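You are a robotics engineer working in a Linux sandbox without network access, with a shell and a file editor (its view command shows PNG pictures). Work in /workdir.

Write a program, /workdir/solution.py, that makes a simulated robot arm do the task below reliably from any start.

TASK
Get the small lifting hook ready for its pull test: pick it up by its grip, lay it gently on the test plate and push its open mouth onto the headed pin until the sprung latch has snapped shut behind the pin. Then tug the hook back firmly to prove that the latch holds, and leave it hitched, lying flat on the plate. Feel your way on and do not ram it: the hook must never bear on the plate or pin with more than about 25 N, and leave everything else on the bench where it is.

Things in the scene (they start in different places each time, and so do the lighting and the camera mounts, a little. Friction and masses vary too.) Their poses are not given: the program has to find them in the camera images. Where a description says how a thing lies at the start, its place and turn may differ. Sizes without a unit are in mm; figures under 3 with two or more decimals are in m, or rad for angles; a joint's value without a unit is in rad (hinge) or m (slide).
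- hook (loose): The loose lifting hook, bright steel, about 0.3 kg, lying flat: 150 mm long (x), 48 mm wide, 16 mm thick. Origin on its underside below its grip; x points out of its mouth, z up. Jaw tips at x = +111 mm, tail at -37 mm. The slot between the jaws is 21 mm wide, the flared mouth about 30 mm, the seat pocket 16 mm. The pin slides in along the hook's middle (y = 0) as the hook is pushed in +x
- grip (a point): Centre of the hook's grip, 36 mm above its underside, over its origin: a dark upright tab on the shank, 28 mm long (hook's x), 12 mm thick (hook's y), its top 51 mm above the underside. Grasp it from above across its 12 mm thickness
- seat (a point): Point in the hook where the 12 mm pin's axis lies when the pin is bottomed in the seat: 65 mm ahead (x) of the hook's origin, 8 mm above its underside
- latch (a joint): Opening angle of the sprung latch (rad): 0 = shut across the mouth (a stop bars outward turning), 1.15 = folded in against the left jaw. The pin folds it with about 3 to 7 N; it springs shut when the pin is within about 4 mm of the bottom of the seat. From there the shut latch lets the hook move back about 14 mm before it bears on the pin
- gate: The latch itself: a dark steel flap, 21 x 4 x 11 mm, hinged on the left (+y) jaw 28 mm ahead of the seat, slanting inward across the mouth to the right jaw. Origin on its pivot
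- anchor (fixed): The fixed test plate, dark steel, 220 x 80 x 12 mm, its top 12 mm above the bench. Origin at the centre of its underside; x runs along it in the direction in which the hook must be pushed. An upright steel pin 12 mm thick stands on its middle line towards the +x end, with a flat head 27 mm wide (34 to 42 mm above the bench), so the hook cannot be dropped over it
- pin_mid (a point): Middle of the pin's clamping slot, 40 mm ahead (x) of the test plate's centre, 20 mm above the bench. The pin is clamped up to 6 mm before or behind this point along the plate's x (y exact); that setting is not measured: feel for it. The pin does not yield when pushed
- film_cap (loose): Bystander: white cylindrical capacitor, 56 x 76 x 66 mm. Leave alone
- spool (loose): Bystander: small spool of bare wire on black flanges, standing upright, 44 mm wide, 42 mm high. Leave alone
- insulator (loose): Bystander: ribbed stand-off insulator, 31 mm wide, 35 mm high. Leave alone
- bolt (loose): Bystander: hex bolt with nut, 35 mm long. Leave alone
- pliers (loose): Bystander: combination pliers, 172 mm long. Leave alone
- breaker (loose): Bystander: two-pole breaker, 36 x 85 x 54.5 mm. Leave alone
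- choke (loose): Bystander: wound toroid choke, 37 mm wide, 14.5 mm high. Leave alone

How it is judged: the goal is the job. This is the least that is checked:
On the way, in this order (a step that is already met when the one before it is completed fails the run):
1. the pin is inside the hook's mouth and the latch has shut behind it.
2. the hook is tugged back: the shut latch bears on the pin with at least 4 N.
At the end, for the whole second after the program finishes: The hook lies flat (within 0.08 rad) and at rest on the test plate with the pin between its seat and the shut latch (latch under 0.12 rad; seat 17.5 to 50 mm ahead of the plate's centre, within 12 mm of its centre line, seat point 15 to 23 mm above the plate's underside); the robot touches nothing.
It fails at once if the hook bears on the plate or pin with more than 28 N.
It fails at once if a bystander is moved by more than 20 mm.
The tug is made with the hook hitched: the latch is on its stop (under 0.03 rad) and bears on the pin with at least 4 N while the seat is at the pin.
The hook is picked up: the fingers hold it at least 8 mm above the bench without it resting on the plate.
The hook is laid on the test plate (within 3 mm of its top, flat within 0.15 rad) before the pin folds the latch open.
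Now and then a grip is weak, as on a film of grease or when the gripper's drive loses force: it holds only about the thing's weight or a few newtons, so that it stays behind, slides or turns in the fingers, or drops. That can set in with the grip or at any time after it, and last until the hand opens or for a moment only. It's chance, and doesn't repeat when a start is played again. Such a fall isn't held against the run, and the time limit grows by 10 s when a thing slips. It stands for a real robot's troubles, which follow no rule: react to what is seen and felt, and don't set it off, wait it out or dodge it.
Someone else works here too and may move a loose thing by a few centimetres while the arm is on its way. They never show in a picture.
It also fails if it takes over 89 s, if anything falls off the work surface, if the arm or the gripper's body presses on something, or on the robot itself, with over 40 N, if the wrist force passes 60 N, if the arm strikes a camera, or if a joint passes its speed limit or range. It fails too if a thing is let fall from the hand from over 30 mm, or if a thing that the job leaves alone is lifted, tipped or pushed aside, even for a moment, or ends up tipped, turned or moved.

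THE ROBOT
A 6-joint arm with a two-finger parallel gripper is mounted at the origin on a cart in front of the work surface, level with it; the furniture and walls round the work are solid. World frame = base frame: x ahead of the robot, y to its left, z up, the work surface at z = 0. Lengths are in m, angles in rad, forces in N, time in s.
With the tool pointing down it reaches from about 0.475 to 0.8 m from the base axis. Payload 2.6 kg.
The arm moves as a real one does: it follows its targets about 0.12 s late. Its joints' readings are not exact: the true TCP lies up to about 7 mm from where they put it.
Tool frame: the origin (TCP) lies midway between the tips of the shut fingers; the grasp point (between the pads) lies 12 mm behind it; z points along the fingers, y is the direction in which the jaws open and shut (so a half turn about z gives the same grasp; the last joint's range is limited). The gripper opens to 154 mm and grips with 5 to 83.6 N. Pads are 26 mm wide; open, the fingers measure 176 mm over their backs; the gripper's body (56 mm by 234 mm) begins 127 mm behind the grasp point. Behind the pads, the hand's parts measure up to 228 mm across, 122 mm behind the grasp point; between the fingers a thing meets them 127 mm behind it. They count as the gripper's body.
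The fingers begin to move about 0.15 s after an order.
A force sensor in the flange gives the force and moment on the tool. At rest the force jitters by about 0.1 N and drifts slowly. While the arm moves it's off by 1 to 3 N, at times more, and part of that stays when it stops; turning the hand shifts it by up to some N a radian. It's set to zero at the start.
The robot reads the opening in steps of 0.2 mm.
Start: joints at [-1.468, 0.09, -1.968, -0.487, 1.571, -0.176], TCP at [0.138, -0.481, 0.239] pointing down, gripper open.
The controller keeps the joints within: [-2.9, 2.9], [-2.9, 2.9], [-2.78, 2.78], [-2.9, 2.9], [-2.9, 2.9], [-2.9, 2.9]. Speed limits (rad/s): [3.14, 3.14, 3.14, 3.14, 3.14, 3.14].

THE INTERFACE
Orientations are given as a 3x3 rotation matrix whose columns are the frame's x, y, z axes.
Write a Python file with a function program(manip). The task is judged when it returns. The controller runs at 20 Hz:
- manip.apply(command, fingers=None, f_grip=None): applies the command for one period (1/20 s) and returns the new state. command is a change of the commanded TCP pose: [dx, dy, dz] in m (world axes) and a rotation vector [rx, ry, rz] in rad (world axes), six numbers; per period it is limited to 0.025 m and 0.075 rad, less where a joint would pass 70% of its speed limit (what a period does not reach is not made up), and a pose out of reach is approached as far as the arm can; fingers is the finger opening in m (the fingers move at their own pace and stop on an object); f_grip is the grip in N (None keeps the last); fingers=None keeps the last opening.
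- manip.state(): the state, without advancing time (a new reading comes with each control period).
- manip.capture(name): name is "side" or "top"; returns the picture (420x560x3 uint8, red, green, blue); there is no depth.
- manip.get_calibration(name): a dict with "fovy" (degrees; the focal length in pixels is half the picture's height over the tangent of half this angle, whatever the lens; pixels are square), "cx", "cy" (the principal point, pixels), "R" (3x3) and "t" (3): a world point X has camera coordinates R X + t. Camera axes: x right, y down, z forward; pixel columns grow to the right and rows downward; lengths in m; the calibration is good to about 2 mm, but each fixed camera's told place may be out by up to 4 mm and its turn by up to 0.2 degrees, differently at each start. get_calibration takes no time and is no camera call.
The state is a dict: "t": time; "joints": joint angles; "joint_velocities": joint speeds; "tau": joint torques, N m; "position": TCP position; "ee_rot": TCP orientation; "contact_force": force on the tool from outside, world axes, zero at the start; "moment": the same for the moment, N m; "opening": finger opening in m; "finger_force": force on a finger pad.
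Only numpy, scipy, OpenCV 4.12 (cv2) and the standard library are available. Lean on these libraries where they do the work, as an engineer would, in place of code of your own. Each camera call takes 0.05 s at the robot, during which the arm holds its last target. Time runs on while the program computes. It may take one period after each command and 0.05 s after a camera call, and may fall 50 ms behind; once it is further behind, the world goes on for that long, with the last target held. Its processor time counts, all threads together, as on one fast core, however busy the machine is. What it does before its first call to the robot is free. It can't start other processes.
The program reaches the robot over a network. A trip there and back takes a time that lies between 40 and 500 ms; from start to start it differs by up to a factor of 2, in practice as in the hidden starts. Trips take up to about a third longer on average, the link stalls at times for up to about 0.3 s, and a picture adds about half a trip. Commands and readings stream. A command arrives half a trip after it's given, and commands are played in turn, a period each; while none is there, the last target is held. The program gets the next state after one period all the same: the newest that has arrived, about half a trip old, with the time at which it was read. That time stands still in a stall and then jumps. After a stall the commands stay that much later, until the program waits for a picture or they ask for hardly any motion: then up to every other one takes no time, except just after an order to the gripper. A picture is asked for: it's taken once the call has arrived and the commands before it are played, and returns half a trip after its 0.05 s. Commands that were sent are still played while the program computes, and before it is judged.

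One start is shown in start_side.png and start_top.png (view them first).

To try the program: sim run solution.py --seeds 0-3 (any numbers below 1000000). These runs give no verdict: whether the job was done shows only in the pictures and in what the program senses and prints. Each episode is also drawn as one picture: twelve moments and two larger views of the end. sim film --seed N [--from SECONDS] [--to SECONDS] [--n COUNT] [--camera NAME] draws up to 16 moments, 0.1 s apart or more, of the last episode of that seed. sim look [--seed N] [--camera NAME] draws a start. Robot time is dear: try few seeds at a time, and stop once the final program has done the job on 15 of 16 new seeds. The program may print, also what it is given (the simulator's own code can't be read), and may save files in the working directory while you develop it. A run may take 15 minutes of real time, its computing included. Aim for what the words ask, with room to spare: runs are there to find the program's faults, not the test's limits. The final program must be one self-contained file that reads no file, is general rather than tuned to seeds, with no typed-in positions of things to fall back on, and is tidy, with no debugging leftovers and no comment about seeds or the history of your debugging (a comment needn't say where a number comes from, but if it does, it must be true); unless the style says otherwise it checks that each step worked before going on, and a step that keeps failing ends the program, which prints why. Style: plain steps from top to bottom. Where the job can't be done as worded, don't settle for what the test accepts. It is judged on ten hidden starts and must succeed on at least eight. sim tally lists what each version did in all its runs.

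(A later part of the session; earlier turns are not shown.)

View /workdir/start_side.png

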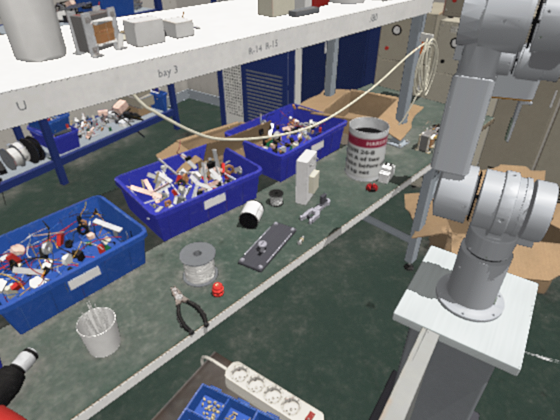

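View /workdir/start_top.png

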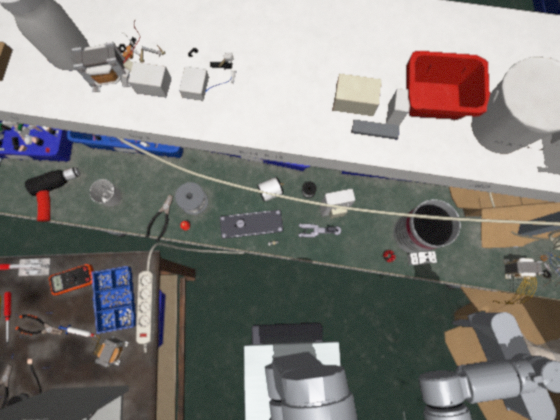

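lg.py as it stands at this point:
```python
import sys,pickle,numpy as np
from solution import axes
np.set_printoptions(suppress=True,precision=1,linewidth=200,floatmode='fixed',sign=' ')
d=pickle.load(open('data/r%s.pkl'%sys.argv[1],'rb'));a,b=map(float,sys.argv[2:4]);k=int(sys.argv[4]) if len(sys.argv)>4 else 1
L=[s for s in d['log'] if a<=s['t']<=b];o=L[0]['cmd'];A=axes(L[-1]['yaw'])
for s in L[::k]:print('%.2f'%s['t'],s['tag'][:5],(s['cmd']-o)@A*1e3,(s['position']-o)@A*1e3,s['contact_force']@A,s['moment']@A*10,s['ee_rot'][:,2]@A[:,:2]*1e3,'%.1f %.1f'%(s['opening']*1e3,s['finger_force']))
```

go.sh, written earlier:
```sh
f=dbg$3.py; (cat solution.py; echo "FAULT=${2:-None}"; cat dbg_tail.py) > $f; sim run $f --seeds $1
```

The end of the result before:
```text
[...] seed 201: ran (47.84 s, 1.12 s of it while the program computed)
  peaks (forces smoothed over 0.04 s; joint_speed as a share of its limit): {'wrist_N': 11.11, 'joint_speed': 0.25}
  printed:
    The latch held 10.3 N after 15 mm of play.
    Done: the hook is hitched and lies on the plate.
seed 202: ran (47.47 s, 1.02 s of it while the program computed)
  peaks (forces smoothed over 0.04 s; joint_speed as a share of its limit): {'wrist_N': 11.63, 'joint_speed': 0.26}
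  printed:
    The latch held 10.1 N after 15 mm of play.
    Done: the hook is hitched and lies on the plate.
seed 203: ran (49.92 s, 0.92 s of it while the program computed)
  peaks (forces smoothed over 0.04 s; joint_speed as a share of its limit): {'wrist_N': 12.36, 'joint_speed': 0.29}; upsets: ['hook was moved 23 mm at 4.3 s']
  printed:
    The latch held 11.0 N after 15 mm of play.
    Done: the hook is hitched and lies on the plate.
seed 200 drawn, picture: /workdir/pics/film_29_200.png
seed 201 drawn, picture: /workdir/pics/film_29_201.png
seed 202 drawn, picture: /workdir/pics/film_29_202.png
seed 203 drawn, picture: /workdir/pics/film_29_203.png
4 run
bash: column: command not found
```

```bash
cd /workdir; cat t[0-3].txt | sort -n | cut -c1-110; sim run solution.py --seeds 204-207
```

View /workdir/pics/film_29_203.png

```text
0 s0.71 f0.89 f0.76 f0.97 f0.56 s0.75 f0.85 s0.82 f0.98 s0.78 f0.91 s0.33 [516.1 134.6   0.   79.7] 42.6 [ 460
1 s0.53 f0.79 f0.64 f0.90 f0.39 s0.60 f0.79 s0.89 f0.95 s0.65 f0.91 s0.34 [545.4 206.6   0.   84.1] 42.7 [ 511
2 s0.74 f0.87 f0.70 f0.94 f0.59 s0.75 f0.86 s0.82 f0.93 s0.72 f0.83 s0.40 [532.2 121.3   0.   92.8] 39.6 [ 457
3 s0.76 f0.87 f0.77 f0.97 f0.56 s0.76 f0.91 s0.89 f0.98 s0.78 f0.95 s0.40 [555.3 112.5   0.   93. ] 35.6 [ 479
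4 s0.66 f0.88 f0.73 f0.97 f0.34 s0.71 f0.80 s0.84 f0.97 s0.74 f0.89 s0.32 [513.2 179.8   0.   84.5] 40.9 [ 426
5 s0.79 f0.85 f0.75 f0.98 f0.55 s0.74 f0.88 s0.81 f0.96 s0.60 f0.92 s0.40 [547.2  89.4   0.   85.4] 35.0 [ 461
6 s0.72 f0.93 f0.79 f0.98 f0.45 s0.77 f0.90 s0.88 f0.97 s0.77 f0.88 s0.41 [558.   45.6   0.   88.5] 39.3 [ 480
7 s0.74 f0.85 f0.71 f0.96 f0.59 s0.73 f0.92 s0.90 f0.97 s0.69 f0.94 s0.37 [571.1 187.7   0.   93.3] 40.2 [ 472
8 s0.74 f0.89 f0.76 f0.98 f0.68 s0.70 f0.89 s0.91 f0.98 s0.82 f0.90 s0.39 [518.9 120.3   0.   96.2] 43.2 [ 469
9 s0.73 f0.89 f0.74 f0.97 f0.63 s0.70 f0.92 s0.79 f0.97 s0.81 f0.91 s0.38 [566.3 140.6   0.   86. ] 41.2 [ 455
10 s0.76 f0.87 f0.76 f0.98 f0.43 s0.80 f0.90 s0.80 f0.96 s0.76 f0.85 s0.44 [543.7  92.2   0.   85.7] 35.9 [ 46
11 s0.77 f0.89 f0.80 f0.97 f0.33 s0.67 f0.87 s0.84 f0.97 s0.67 f0.90 s0.29 [500.5  73.1   0.   79. ] 36.9 [ 44
12 s0.83 f0.92 f0.78 f0.98 f0.65 s0.73 f0.94 s0.90 f0.98 s0.73 f0.94 s0.42 [526.7 183.9   0.   81. ] 37.5 [ 45
13 s0.75 f0.88 f0.79 f0.97 f0.73 s0.66 f0.90 s0.85 f0.98 s0.85 f0.92 s0.32 [578.5 122.4   0.   84.3] 36.1 [ 50
14 s0.75 f0.89 f0.76 f0.99 f0.69 s0.76 f0.87 s0.77 f0.95 s0.82 f0.91 s0.30 [560.3  44.    0.   81.9] 43.4 [ 46
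15 s0.57 f0.79 f0.67 f0.97 f0.36 s0.45 f0.88 s0.83 f0.97 s0.65 f0.91 s0.30 [554.8 136.4   0.   88.8] 36.3 [ 44
16 s0.63 f0.88 f0.73 f0.96 f0.31 s0.73 f0.89 s0.89 f0.97 s0.78 f0.89 s0.43 [554.7 177.    0.   82.8] 40.6 [ 51
17 s0.76 f0.81 f0.70 f0.95 f0.36 s0.65 f0.79 s0.69 f0.92 s0.61 f0.74 s0.31 [562.6  76.2   0.   85.6] 38.7 [ 45
18 s0.59 f0.89 f0.76 f0.98 f0.77 s0.67 f0.87 s0.82 f0.97 s0.78 f0.92 s0.41 [570.3 122.5   0.   77.3] 44.2 [ 44
19 s0.86 f0.91 f0.76 f0.97 f0.64 s0.74 f0.90 s0.89 f0.97 s0.81 f0.89 s0.44 [545.2  94.5   0.   80.6] 38.2 [ 47
20 s0.68 f0.87 f0.74 f0.93 f0.41 s0.74 f0.83 s0.80 f0.90 s0.73 f0.78 s0.43 [520.7 101.7   0.   88.3] 38.7 [ 48
21 s0.73 f0.83 f0.73 f0.96 f0.28 s0.69 f0.86 s0.75 f0.94 s0.69 f0.90 s0.40 [554.6 169.6   0.   79.9] 40.1 [ 44
22 s0.82 f0.92 f0.76 f0.97 f0.35 s0.78 f0.94 s0.88 f0.98 s0.82 f0.92 s0.39 [536.6  91.9   0.   86.9] 39.1 [ 46
23 s0.68 f0.86 f0.71 f0.96 f0.63 s0.70 f0.86 s0.84 f0.96 s0.76 f0.83 s0.44 [552.7 182.7   0.   85.1] 41.2 [ 47
24 s0.76 f0.90 f0.75 f0.98 f0.33 s0.76 f0.88 s0.84 f0.97 s0.80 f0.90 s0.31 [530.  130.9   0.   86.5] 40.9 [ 47
25 s0.69 f0.86 f0.79 f0.97 f0.27 s0.68 f0.84 s0.83 f0.96 s0.80 f0.85 s0.45 [537.5 163.8   0.   89.6] 34.3 [ 52
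26 s0.77 f0.90 f0.77 f0.98 f0.50 s0.71 f0.89 s0.88 f0.98 s0.79 f0.93 s0.36 [576.5  91.    0.   86.8] 42.3 [ 46
27 s0.57 f0.85 f0.70 f0.97 f0.63 s0.68 f0.86 s0.83 f0.94 s0.74 f0.85 s0.45 [541.7 174.5   0.   82.8] 43.6 [ 48
28 s0.66 f0.83 f0.75 f0.97 f0.34 s0.72 f0.89 s0.83 f0.97 s0.83 f0.94 s0.39 [571.5 135.3   0.   90.1] 45.8 [ 52
29 s0.74 f0.89 f0.80 f0.96 f0.33 s0.81 f0.91 s0.86 f0.98 s0.85 f0.91 s0.35 [525.9 122.2   0.   82.1] 35.7 [ 45
30 s0.71 f0.88 f0.74 f0.97 f0.35 s0.63 f0.82 s0.87 f0.96 s0.62 f0.88 s0.38 [571.2 160.4   0.   86.9] 42.0 [ 51
31 s0.72 f0.85 f0.72 f0.94 f0.49 s0.78 f0.83 s0.88 f0.95 s0.78 f0.88 s0.45 [562.8  99.3   0.   90.2] 40.8 [ 53
32 s0.82 f0.90 f0.75 f0.98 f0.68 s0.69 f0.90 s0.86 f0.97 s0.68 f0.84 s0.39 [553.5 136.7   0.   92.4] 38.0 [ 44
33 s0.52 f0.77 f0.70 f0.89 f0.63 s0.42 f0.80 s0.77 f0.92 s0.64 f0.82 s0.27 [520.2 151.8   0.   76.4] 46.0 [ 44
34 s0.68 f0.85 f0.67 f0.96 f0.58 s0.72 f0.89 s0.82 f0.97 s0.74 f0.92 s0.37 [546.  170.2   0.   90.7] 39.6 [482
35 s0.64 f0.84 f0.73 f0.95 f0.49 s0.81 f0.89 s0.78 f0.97 s0.85 f0.90 s0.37 [544.5  95.5   0.   94.7] 35.6 [ 43
36 s0.79 f0.91 f0.77 f0.97 f0.36 s0.79 f0.92 s0.83 f0.97 s0.80 f0.91 s0.36 [571.   95.7   0.   80.4] 40.7 [ 46
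37 s0.74 f0.88 f0.71 f0.96 f0.45 s0.80 f0.87 s0.88 f0.97 s0.81 f0.90 s0.37 [519.5  81.    0.   90.4] 38.2 [ 44
38 s0.57 f0.87 f0.74 f0.96 f0.46 s0.46 f0.88 s0.86 f0.97 s0.55 f0.91 s0.30 [556.  164.4   0.   82.6] 44.4 [440
39 s0.75 f0.93 f0.78 f0.98 f0.57 s0.75 f0.92 s0.82 f0.98 s0.83 f0.94 s0.29 [561.8 101.4   0.   84.8] 40.7 [ 52
seed 204: ran (50.39 s, 1.1 s of it while the program computed)
  peaks (forces smoothed over 0.04 s; joint_speed as a share of its limit): {'wrist_N': 12.43, 'joint_speed': 0.25}
  printed:
    The latch held 10.8 N after 15 mm of play.
    Done: the hook is hitched and lies on the plate.
seed 205: ran (49.71 s, 1.11 s of it while the program computed)
  peaks (forces smoothed over 0.04 s; joint_speed as a share of its limit): {'wrist_N': 12.18, 'joint_speed': 0.39}; upsets: ['hook was moved 21 mm at 3.7 s']
  printed:
    The latch held 11.4 N after 15 mm of play.
    Done: the hook is hitched and lies on the plate.
seed 206: ran (61.0 s, 1.32 s of it while the program computed)
  peaks (forces smoothed over 0.04 s; joint_speed as a share of its limit): {'wrist_N': 12.91, 'joint_speed': 0.27}; upsets: ['hook was moved 22 mm at 4.4 s']
  printed:
    Attempt 1 ended at 17 s: the hook touched down early, so it has shifted in the fingers.
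    Attempt 2 ended at 24 s: the fingers have no firm hold of the grip.
    The latch held 11.5 N after 15 mm of play.
    Done: the hook is hitched and lies on the plate.
seed 207: stopped at 20.22 s: the force at the wrist passed 60 N (20.22 s, 0.82 s of it while the program computed)
  peaks (forces smoothed over 0.04 s; joint_speed as a share of its limit): {'wrist_N': 63.13, 'joint_speed': 0.31}; upsets: ['hook was moved 16 mm at 3.4 s']
  printed:
    Attempt 1 ended at 10 s: the fingers have no firm hold of the grip.
    Attempt 2 ended at 19 s: the fingers have no firm hold of the grip.
seed 204 drawn, picture: /workdir/pics/film_33_204.png
seed 205 drawn, picture: /workdir/pics/film_33_205.png
seed 206 drawn, picture: /workdir/pics/film_33_206.png
seed 207 drawn, picture: /workdir/pics/film_33_207.png
4 run
```

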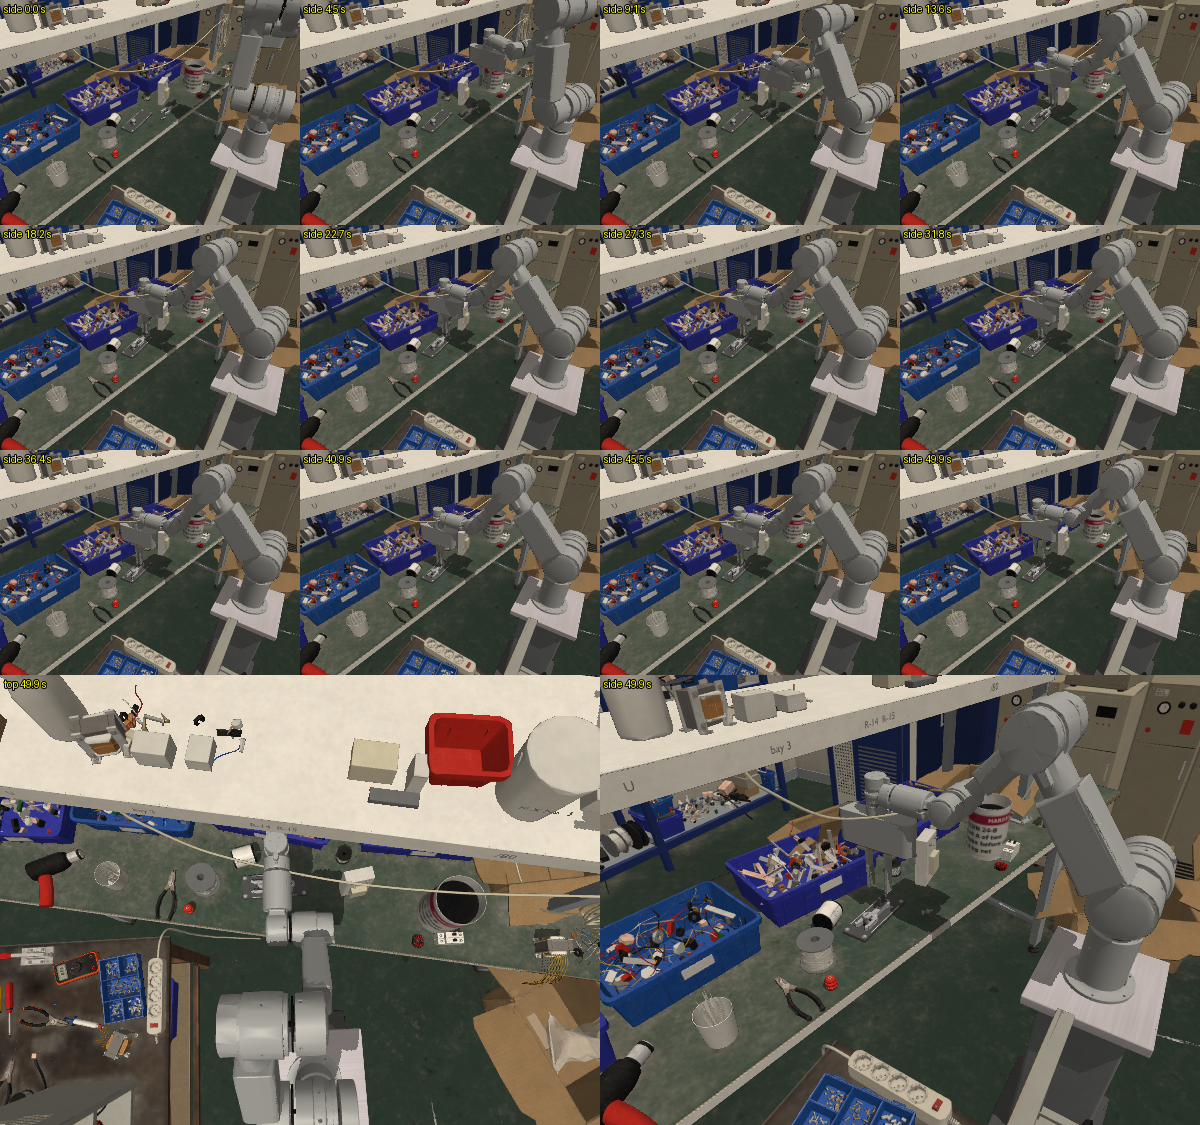

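```bash
cd /workdir; sim film --seed 207 --from 5 --to 20.2 --n 12 --camera side; sim film --seed 207 --from 5 --to 20.2 --n 6 --camera top
```

View /workdir/pics/film_33_207.png

```text
picture: /workdir/pics/part_0_207.png
picture: /workdir/pics/part_1_207.png
```

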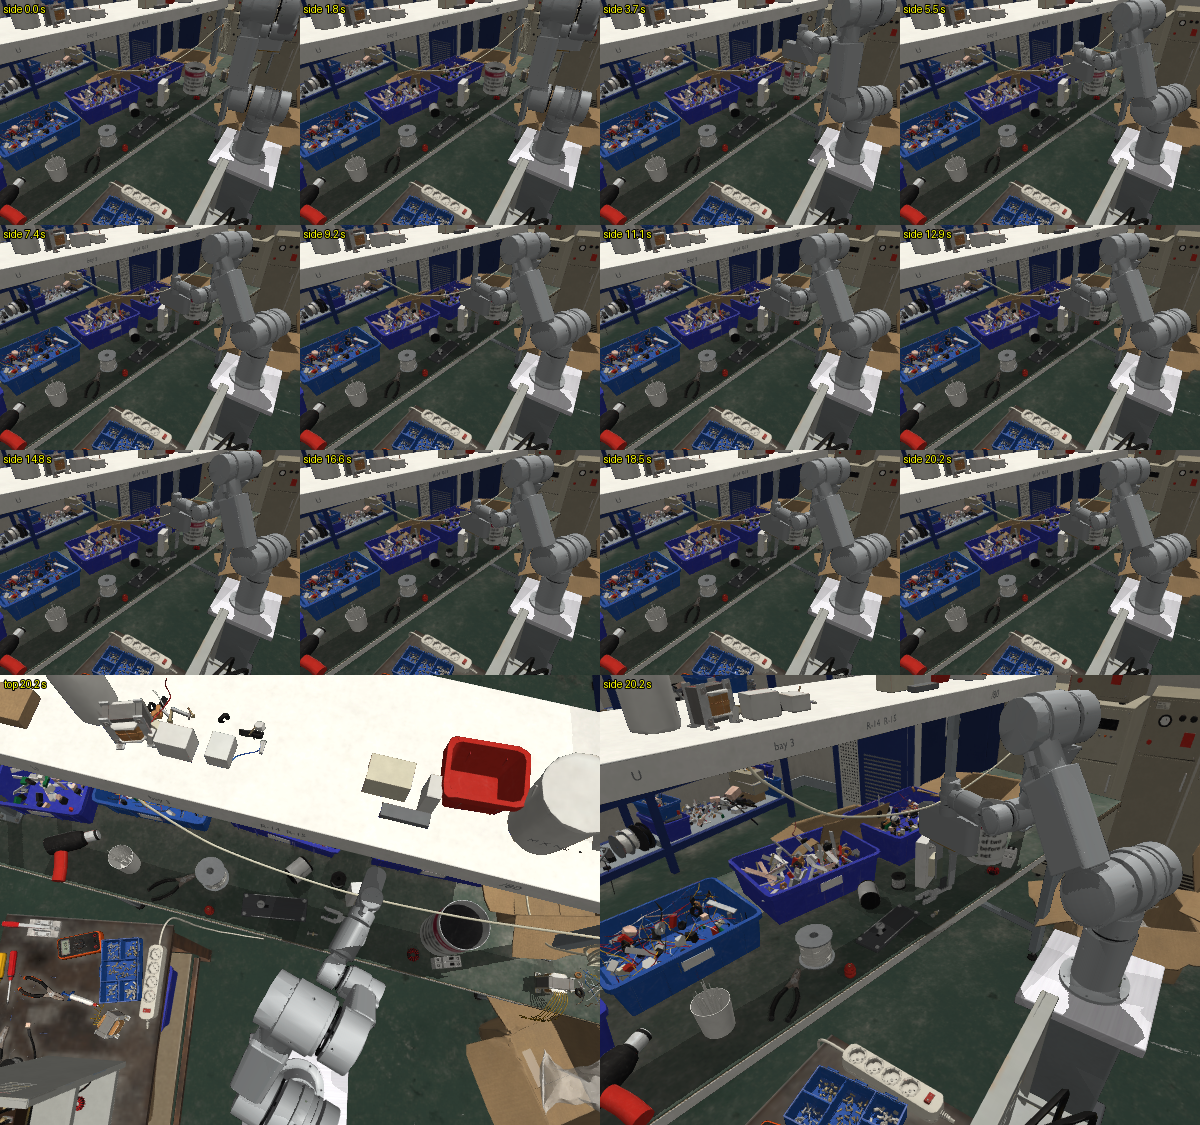

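```bash
cd /workdir; sh go.sh 207
```

View /workdir/pics/part_0_207.png

```text
seed 207: stopped at 10.92 s: the force at the wrist passed 60 N (10.92 s, 0.82 s of it while the program computed)
  peaks (forces smoothed over 0.04 s; joint_speed as a share of its limit): {'wrist_N': 60.52, 'joint_speed': 0.31}; upsets: ['hook was moved 16 mm at 3.5 s']
  printed:
      4.7 approach 0.84 0.72 0.95 0.42 0.88 0.95 0.88 hook [ 502.8 -156.2    0.    73.4] hand-hook [  0.   0. 100.] dyaw 0.000 gap [254.   33.7] bias [2.  5.1 0. ] [2.9 4.4 0. ] lean 0.00
      5.9 look_from_hover 0.91 hook [ 519.3 -154.     0.    73.8] hand-hook [ -8.9  14.4 103.8] dyaw 0.008 gap [247.6  46.5]
      9.8 grasp hook [ 519.3 -154.     0.    73.8] hand-hook [ 0.  0. 45.] dyaw 0.000 gap [247.6  46.5] F [-1.7 -0.1 -1.6] [ 0.4 11.2 12.9]
    Attempt 1 ended at 10 s: the fingers have no firm hold of the grip.
     10.7 let_go  F [ -1.5 -12.1 -14.9] [1.2 0.1 0.1]
seed 207 drawn, picture: /workdir/pics/film_34_207.png
1 run
```

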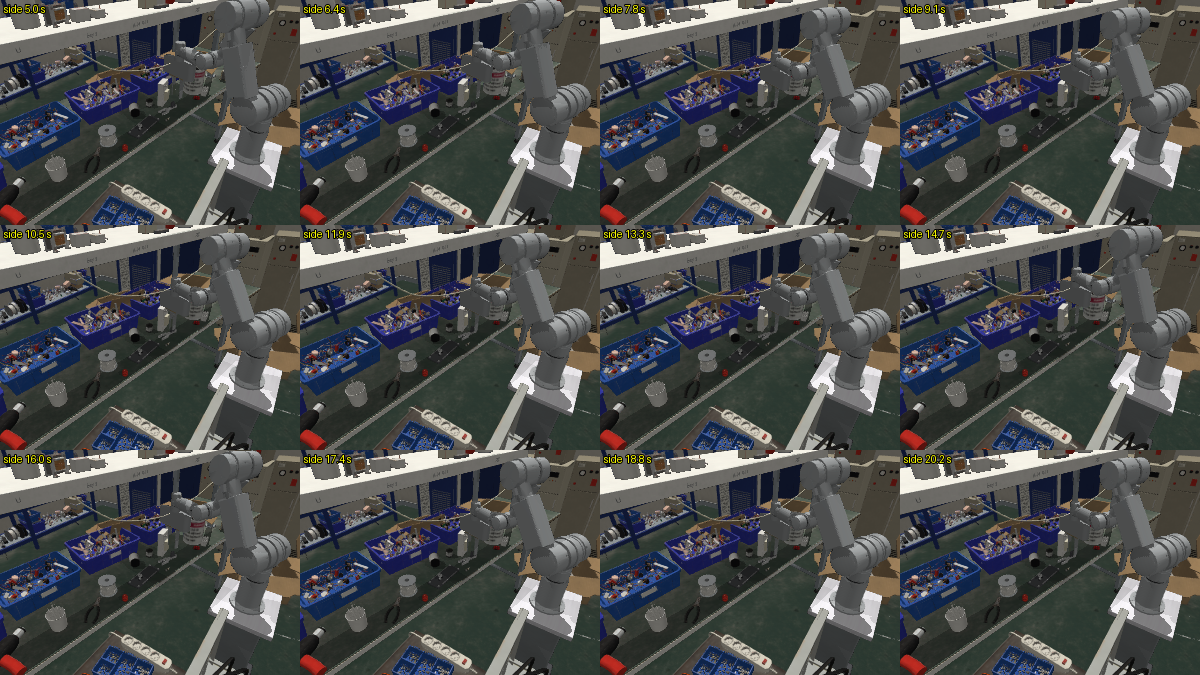

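```bash
cd /workdir; ls -lt data | head -3; f=$(ls -t data/r*.pkl | head -1 | grep -o '[0-9]*'); python3 lg.py $f 7.5 11 1 | head -80; sim look --seed 207 --camera top;  sim look --seed 207 --camera side; sim film --seed 207 --from 9 --to 10.9 --n 2 --camera side
```

```text
total 154888
-rw-r--r-- 1 agent agent  6409825 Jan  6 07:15 r2970.pkl
-rw-r--r-- 1 agent agent  5714272 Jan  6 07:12 r2947.pkl
7.53 grasp [ 0.0  0.0  0.0] [ 0.2  0.1  0.7] [-0.1 -0.5 -0.1] [ 0.5 -0.3 -0.0] [ 0.0  0.7] 49.9 0.0
7.59 grasp [ 0.0  0.0  0.0] [ 0.2  0.1  0.0] [-0.3  0.0 -0.6] [ 0.5 -0.2  0.1] [ 0.1  0.9] 49.9 0.0
7.63 grasp [ 0.0  0.0  0.0] [ 0.2  0.0 -0.1] [ 0.2 -0.1 -0.3] [ 0.6 -0.3  0.0] [ 0.0  0.7] 49.9 0.0
7.68 grasp [ 0.0  0.0  0.0] [ 0.1 -0.1 -0.1] [-0.0  0.1  0.1] [ 0.5 -0.2 -0.1] [-0.2  0.3] 49.9 0.0
7.74 grasp [ 0.0  0.0  0.0] [ 0.1 -0.2  0.0] [-0.0 -0.0  0.2] [ 0.5 -0.2 -0.1] [-0.3 -0.0] 49.9 0.0
7.79 grasp [ 0.0  0.0  0.0] [ 0.1 -0.2  0.0] [ 0.1 -0.2  0.1] [ 0.5 -0.3 -0.2] [-0.3 -0.1] 49.9 0.0
7.84 grasp [ 0.0  0.0  0.0] [ 0.1 -0.2 -0.0] [ 0.2 -0.2  0.2] [ 0.6 -0.2 -0.2] [-0.3 -0.0] 49.9 0.0
7.88 grasp [ 0.0  0.0  0.0] [ 0.1 -0.2  0.0] [ 0.3 -0.1 -0.0] [ 0.6 -0.1 -0.2] [-0.3 -0.1] 49.9 0.0
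7.92 grasp [ 0.0  0.0  0.0] [ 0.1 -0.2  0.0] [ 0.0 -0.0  0.1] [ 0.5 -0.2 -0.2] [-0.3 -0.1] 49.9 0.0
7.98 grasp [ 0.0  0.0  0.0] [ 0.1 -0.2 -0.0] [-0.0 -0.2 -0.0] [ 0.6 -0.2 -0.2] [-0.3 -0.0] 49.9 0.0
8.03 grasp [ 0.0  0.0  0.0] [ 0.1 -0.2  0.0] [-0.1 -0.1  0.0] [ 0.6 -0.3 -0.3] [-0.3 -0.1] 49.9 0.0
8.07 grasp [ 0.0  0.0  0.0] [ 0.1 -0.2  0.0] [ 0.2 -0.3  0.2] [ 0.6 -0.3 -0.1] [-0.3 -0.1] 49.9 0.0
8.12 grasp [ 0.0  0.0  0.0] [ 0.1 -0.2  0.0] [-0.1 -0.3  0.0] [ 0.6 -0.3 -0.1] [-0.3 -0.1] 49.9 0.0
8.18 grasp [ 0.0  0.0  0.0] [ 0.1 -0.2  0.0] [-0.3 -0.2  0.1] [ 0.6 -0.3 -0.2] [-0.3 -0.0] 49.9 0.0
8.21 grasp [ 0.0  0.0  0.0] [ 0.1 -0.2  0.0] [-0.2  0.0  0.2] [ 0.5 -0.2 -0.1] [-0.3 -0.1] 49.9 0.0
8.28 grasp [ 0.0  0.0  0.0] [ 0.1 -0.2  0.0] [-0.1 -0.2 -0.0] [ 0.6 -0.3 -0.2] [-0.3 -0.1] 49.9 0.0
8.32 grasp [ 0.0  0.0  0.0] [ 0.1 -0.2 -0.0] [-0.2 -0.4  0.2] [ 0.5 -0.3 -0.2] [-0.3 -0.0] 49.0 0.0
8.38 grasp [ 0.0  0.0  0.0] [ 0.1 -0.2  0.0] [ 0.0 -0.2  0.1] [ 0.5 -0.3 -0.1] [-0.3 -0.1] 40.0 0.0
8.44 grasp [ 0.0  0.0  0.0] [-0.1 -0.0 -0.0] [-1.5  0.5  0.9] [ 3.3  1.6 -0.2] [-1.1  0.5] 26.9 0.3
8.47 grasp [ 0.0  0.0  0.0] [-0.1  0.1 -0.1] [-0.5  0.5  0.1] [ 2.1  0.7 -0.1] [-0.5  0.6] 18.9 0.2
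8.53 grasp [ 0.0  0.0  0.0] [-0.0 -0.1 -0.0] [-2.6 -1.8 -3.3] [-7.0  3.2 -4.9] [-0.4 -0.0] 11.7 59.9
8.58 grasp [ 0.0  0.0  0.0] [ 0.5 -0.2 -0.1] [ 0.2  0.1 -1.1] [-0.8  1.3 -0.2] [ 0.5 -0.0] 11.7 59.8
8.64 grasp [ 0.0  0.0  0.0] [ 0.4 -0.2 -0.1] [ 0.7  0.0 -1.0] [ 1.0 -0.9 -0.3] [ 0.9 -0.1] 11.7 59.8
8.68 grasp [ 0.0  0.0  0.0] [ 0.4 -0.2 -0.1] [ 0.1 -0.3 -1.2] [-0.5  1.4 -0.3] [ 0.5  0.0] 11.7 59.8
8.72 grasp [ 0.0  0.0  0.0] [ 0.4 -0.2 -0.1] [ 0.3  0.1 -1.1] [-0.1  0.4 -0.2] [ 0.7 -0.1] 11.7 59.8
8.76 grasp [ 0.0  0.0  0.0] [ 0.4 -0.2 -0.1] [ 0.4 -0.1 -1.4] [ 0.2  0.2 -0.3] [ 0.7 -0.0] 11.7 59.8
8.84 grasp [ 0.0  0.0  0.0] [ 0.4 -0.2 -0.1] [ 0.3  0.2 -0.9] [ 0.2  0.2 -0.1] [ 0.7 -0.0] 11.7 59.8
8.88 lift [ 0.0  0.0  0.0] [ 0.4 -0.2 -0.1] [ 0.0 -0.1  1.7] [-0.3  0.7 -0.3] [ 0.6 -0.0] 11.7 59.8
8.93 lift [ 0.0  0.0  0.3] [ 0.4 -0.2 -0.1] [ 0.2 -0.1  1.8] [-0.1  0.6 -0.2] [ 0.7 -0.0] 11.7 59.8
8.97 lift [ 0.0  0.0  1.3] [ 0.4 -0.2 -0.1] [ 0.1 -0.1  1.9] [-0.0  0.5 -0.2] [ 0.7 -0.0] 11.7 59.8
9.03 lift [ 0.0  0.0  2.8] [ 0.4 -0.2 -0.1] [ 0.2 -0.1  1.8] [-0.1  0.6 -0.3] [ 0.6 -0.0] 11.7 59.8
9.08 lift [ 0.0  0.0  4.8] [ 0.4 -0.2 -0.1] [ 0.1  0.0  1.9] [-0.0  0.5 -0.2] [ 0.6 -0.0] 11.7 59.8
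9.12 lift [ 0.0  0.0  7.0] [ 0.4 -0.2 -0.1] [ 0.2 -0.1  1.6] [-0.2  0.7 -0.3] [ 0.6 -0.0] 11.7 59.8
9.18 lift [ 0.0  0.0  9.4] [ 0.4 -0.2 -0.1] [ 0.2  0.0  1.8] [-0.1  0.6 -0.2] [ 0.7 -0.0] 11.7 59.8
9.24 lift [  0.0   0.0  12.0] [ 0.4 -0.2 -0.1] [ 0.3  0.0  1.7] [-0.1  0.6 -0.2] [ 0.6 -0.0] 11.7 59.8
9.28 lift [  0.0   0.0  14.6] [ 0.4 -0.2 -0.1] [ 0.0 -0.1  1.6] [-0.1  0.6 -0.3] [ 0.6 -0.0] 11.7 59.8
9.32 lift [  0.0   0.0  17.0] [ 0.4 -0.0 -0.1] [-0.0 -1.4  0.7] [-2.7  1.7 -0.4] [ 0.9  0.6] 11.7 59.8
9.38 lift [  0.0   0.0  19.2] [ 0.8  1.7 -0.0] [-0.1  1.4 -2.0] [ 0.9  2.0 -0.0] [ 2.1  5.3] 11.7 59.8
9.42 lift [  0.0   0.0  21.2] [ 1.4  2.7  0.9] [ 0.9  0.8 -2.6] [ 1.5  0.8 -0.1] [ 3.7  8.1] 11.7 59.8
9.48 lift [  0.0   0.0  22.7] [ 1.4  2.4  4.8] [ 0.4 -1.0 -0.3] [-0.4  1.3 -0.3] [ 3.0  6.3] 11.7 59.8
9.52 lift [  0.0   0.0  23.7] [ 1.2  2.3  7.0] [-0.1 -1.3 -1.3] [-1.1  2.1 -0.2] [ 2.5  5.4] 11.7 59.8
9.57 lift [  0.0   0.0  24.0] [ 1.4  2.8  9.6] [-0.1  0.3 -1.5] [-0.2  1.7  0.0] [ 2.7  5.9] 11.7 59.8
9.63 lift [  0.0   0.0  24.0] [  1.9   3.5  12.8] [ 0.3  1.0 -1.6] [ 1.3  0.6 -0.1] [ 3.4  7.2] 11.7 59.8
9.68 lift [  0.0   0.0  24.0] [  1.6   3.1  15.2] [-0.1  0.6 -1.6] [ 0.4  1.3 -0.2] [ 2.9  6.2] 11.7 59.8
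9.73 lift [  0.0   0.0  24.0] [  1.0   1.7  18.7] [-0.4 -0.0 -0.5] [-0.4  1.8 -0.1] [ 1.5  2.9] 11.7 59.8
9.78 lift [  0.0   0.0  24.0] [  0.8   0.8  21.1] [-0.2  0.1 -0.7] [-0.7  1.2 -0.2] [ 0.9  0.9] 11.7 59.8
9.83 lift [  0.0   0.0  24.0] [  0.5   0.5  22.5] [ 0.1  0.4 -0.7] [-0.2  1.5 -0.1] [ 0.5  0.3] 11.7 59.8
9.88 lift [  0.0   0.0  24.0] [  0.5   0.4  23.1] [ 0.0  0.3 -0.9] [-0.1  1.6 -0.1] [ 0.5  0.4] 11.7 59.8
9.90 lift [  0.0   0.0  24.0] [  0.5   0.4  23.2] [-0.2  0.6 -1.1] [-0.1  1.4 -0.1] [ 0.6  0.6] 11.7 59.8
9.98 lift [  0.0   0.0  24.0] [  0.6   0.6  23.3] [ 0.3  0.3 -1.3] [ 0.1  1.3 -0.1] [ 0.9  1.3] 11.7 59.8
10.03 lift [  0.0   0.0  24.0] [  0.5   0.5  23.3] [ 0.2  0.3 -1.3] [ 0.0  1.6 -0.1] [ 0.9  1.4] 11.7 59.8
10.09 lift [  0.0   0.0  24.0] [  0.5   0.4  23.4] [ 0.3  0.1 -1.2] [ 0.1  1.2 -0.1] [ 0.9  1.2] 11.7 59.8
10.14 lift [  0.0   0.0  24.0] [  0.5   0.3  23.5] [ 0.1 -0.0 -1.6] [-0.1  1.3 -0.2] [ 0.8  1.0] 11.7 59.8
10.18 lift [  0.0   0.0  24.0] [  0.4   0.2  23.5] [-0.1  0.0 -1.1] [ 0.1  1.6 -0.1] [ 0.7  0.9] 11.7 59.8
10.22 lift [  0.0   0.0  24.0] [  0.4   0.2  23.5] [-0.1 -0.1 -1.1] [ 0.0  1.3 -0.2] [ 0.7  0.8] 11.7 59.8
10.28 lift [  0.0   0.0  24.0] [  0.4   0.1  23.6] [ 0.1  0.2 -1.1] [-0.0  1.2 -0.2] [ 0.7  0.7] 11.7 59.8
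10.33 lay_o [  0.0   0.0  24.0] [  0.4   0.1  23.6] [ 0.0  0.4  0.0] [ 0.0  1.4 -0.1] [ 0.7  0.7] 11.7 59.8
10.39 lay_o [  0.0   0.0  24.0] [  0.4   0.0  23.6] [ 0.0  0.2  0.1] [ 0.0  1.4 -0.1] [ 0.7  0.6] 11.7 59.8
10.43 lay_o [  0.0   0.0  24.0] [  0.4   0.0  23.6] [-0.0  0.5  0.0] [ 0.0  1.3 -0.1] [ 0.7  0.6] 11.7 59.8
10.49 lay_o [  0.0   0.0  24.0] [  0.3   0.0  23.6] [-0.2  0.3  0.2] [-0.0  1.4 -0.1] [ 0.6  0.6] 11.7 59.8
10.54 lay_o [  0.0   0.0  24.0] [  0.4   0.0  23.6] [-0.2  0.5 -0.0] [ 0.1  1.3 -0.1] [ 0.6  0.5] 11.7 59.8
10.58 lay_o [  0.0   0.0  24.0] [ 0.4 -0.0 23.6] [-0.1  0.3  0.0] [-0.1  1.3 -0.1] [ 0.6  0.5] 11.7 59.8
10.64 lay_o [  0.0   0.0  24.0] [  0.3   0.0  23.6] [-0.2  0.5 -0.2] [ 0.2  1.5  0.0] [ 0.6  0.5] 11.7 59.8
10.67 lay_o [  0.0   0.0  24.0] [  0.3   0.0  23.6] [-0.3  0.0 -0.4] [ 0.3  1.5 -0.2] [ 0.6  0.6] 11.7 59.8
10.72 lay_o [  0.0   0.0  24.6] [  0.4   0.0  23.6] [ 0.1 -0.2  0.6] [ 0.4  1.3  0.1] [ 0.6  0.5] 11.7 59.8
10.78 lay_o [  0.0   0.0  26.2] [ 0.4 -0.0 23.6] [ 0.4  0.8  0.7] [ 0.2  1.4  0.0] [ 0.6  0.5] 11.7 59.8
10.83 lay_o [  0.0   0.0  28.4] [ 0.3 -0.0 23.6] [-0.1 -0.9  0.5] [ 0.3  1.3  0.1] [ 0.6  0.5] 11.7 59.8
10.89 lay_o [  0.0   0.0  31.0] [ 0.3 -0.0 23.7] [-0.3 -0.1  0.8] [ 0.1  1.3  0.0] [ 0.6  0.5] 11.7 59.8
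10.90 lay_o [  0.0   0.0  33.6] [ 0.4 -0.0 23.7] [-0.4 -0.5  1.2] [ 0.1  1.2 -0.1] [ 0.6  0.4] 11.7 59.8
10.94 lay_o [  0.0   0.0  35.8] [ 0.3 -0.0 23.7] [ 0.0 -0.3  0.7] [-0.2  1.4 -0.1] [ 0.6  0.4] 11.7 59.8
picture: /workdir/pics/look_84.png
picture: /workdir/pics/look_85.png
picture: /workdir/pics/part_2_207.png
```

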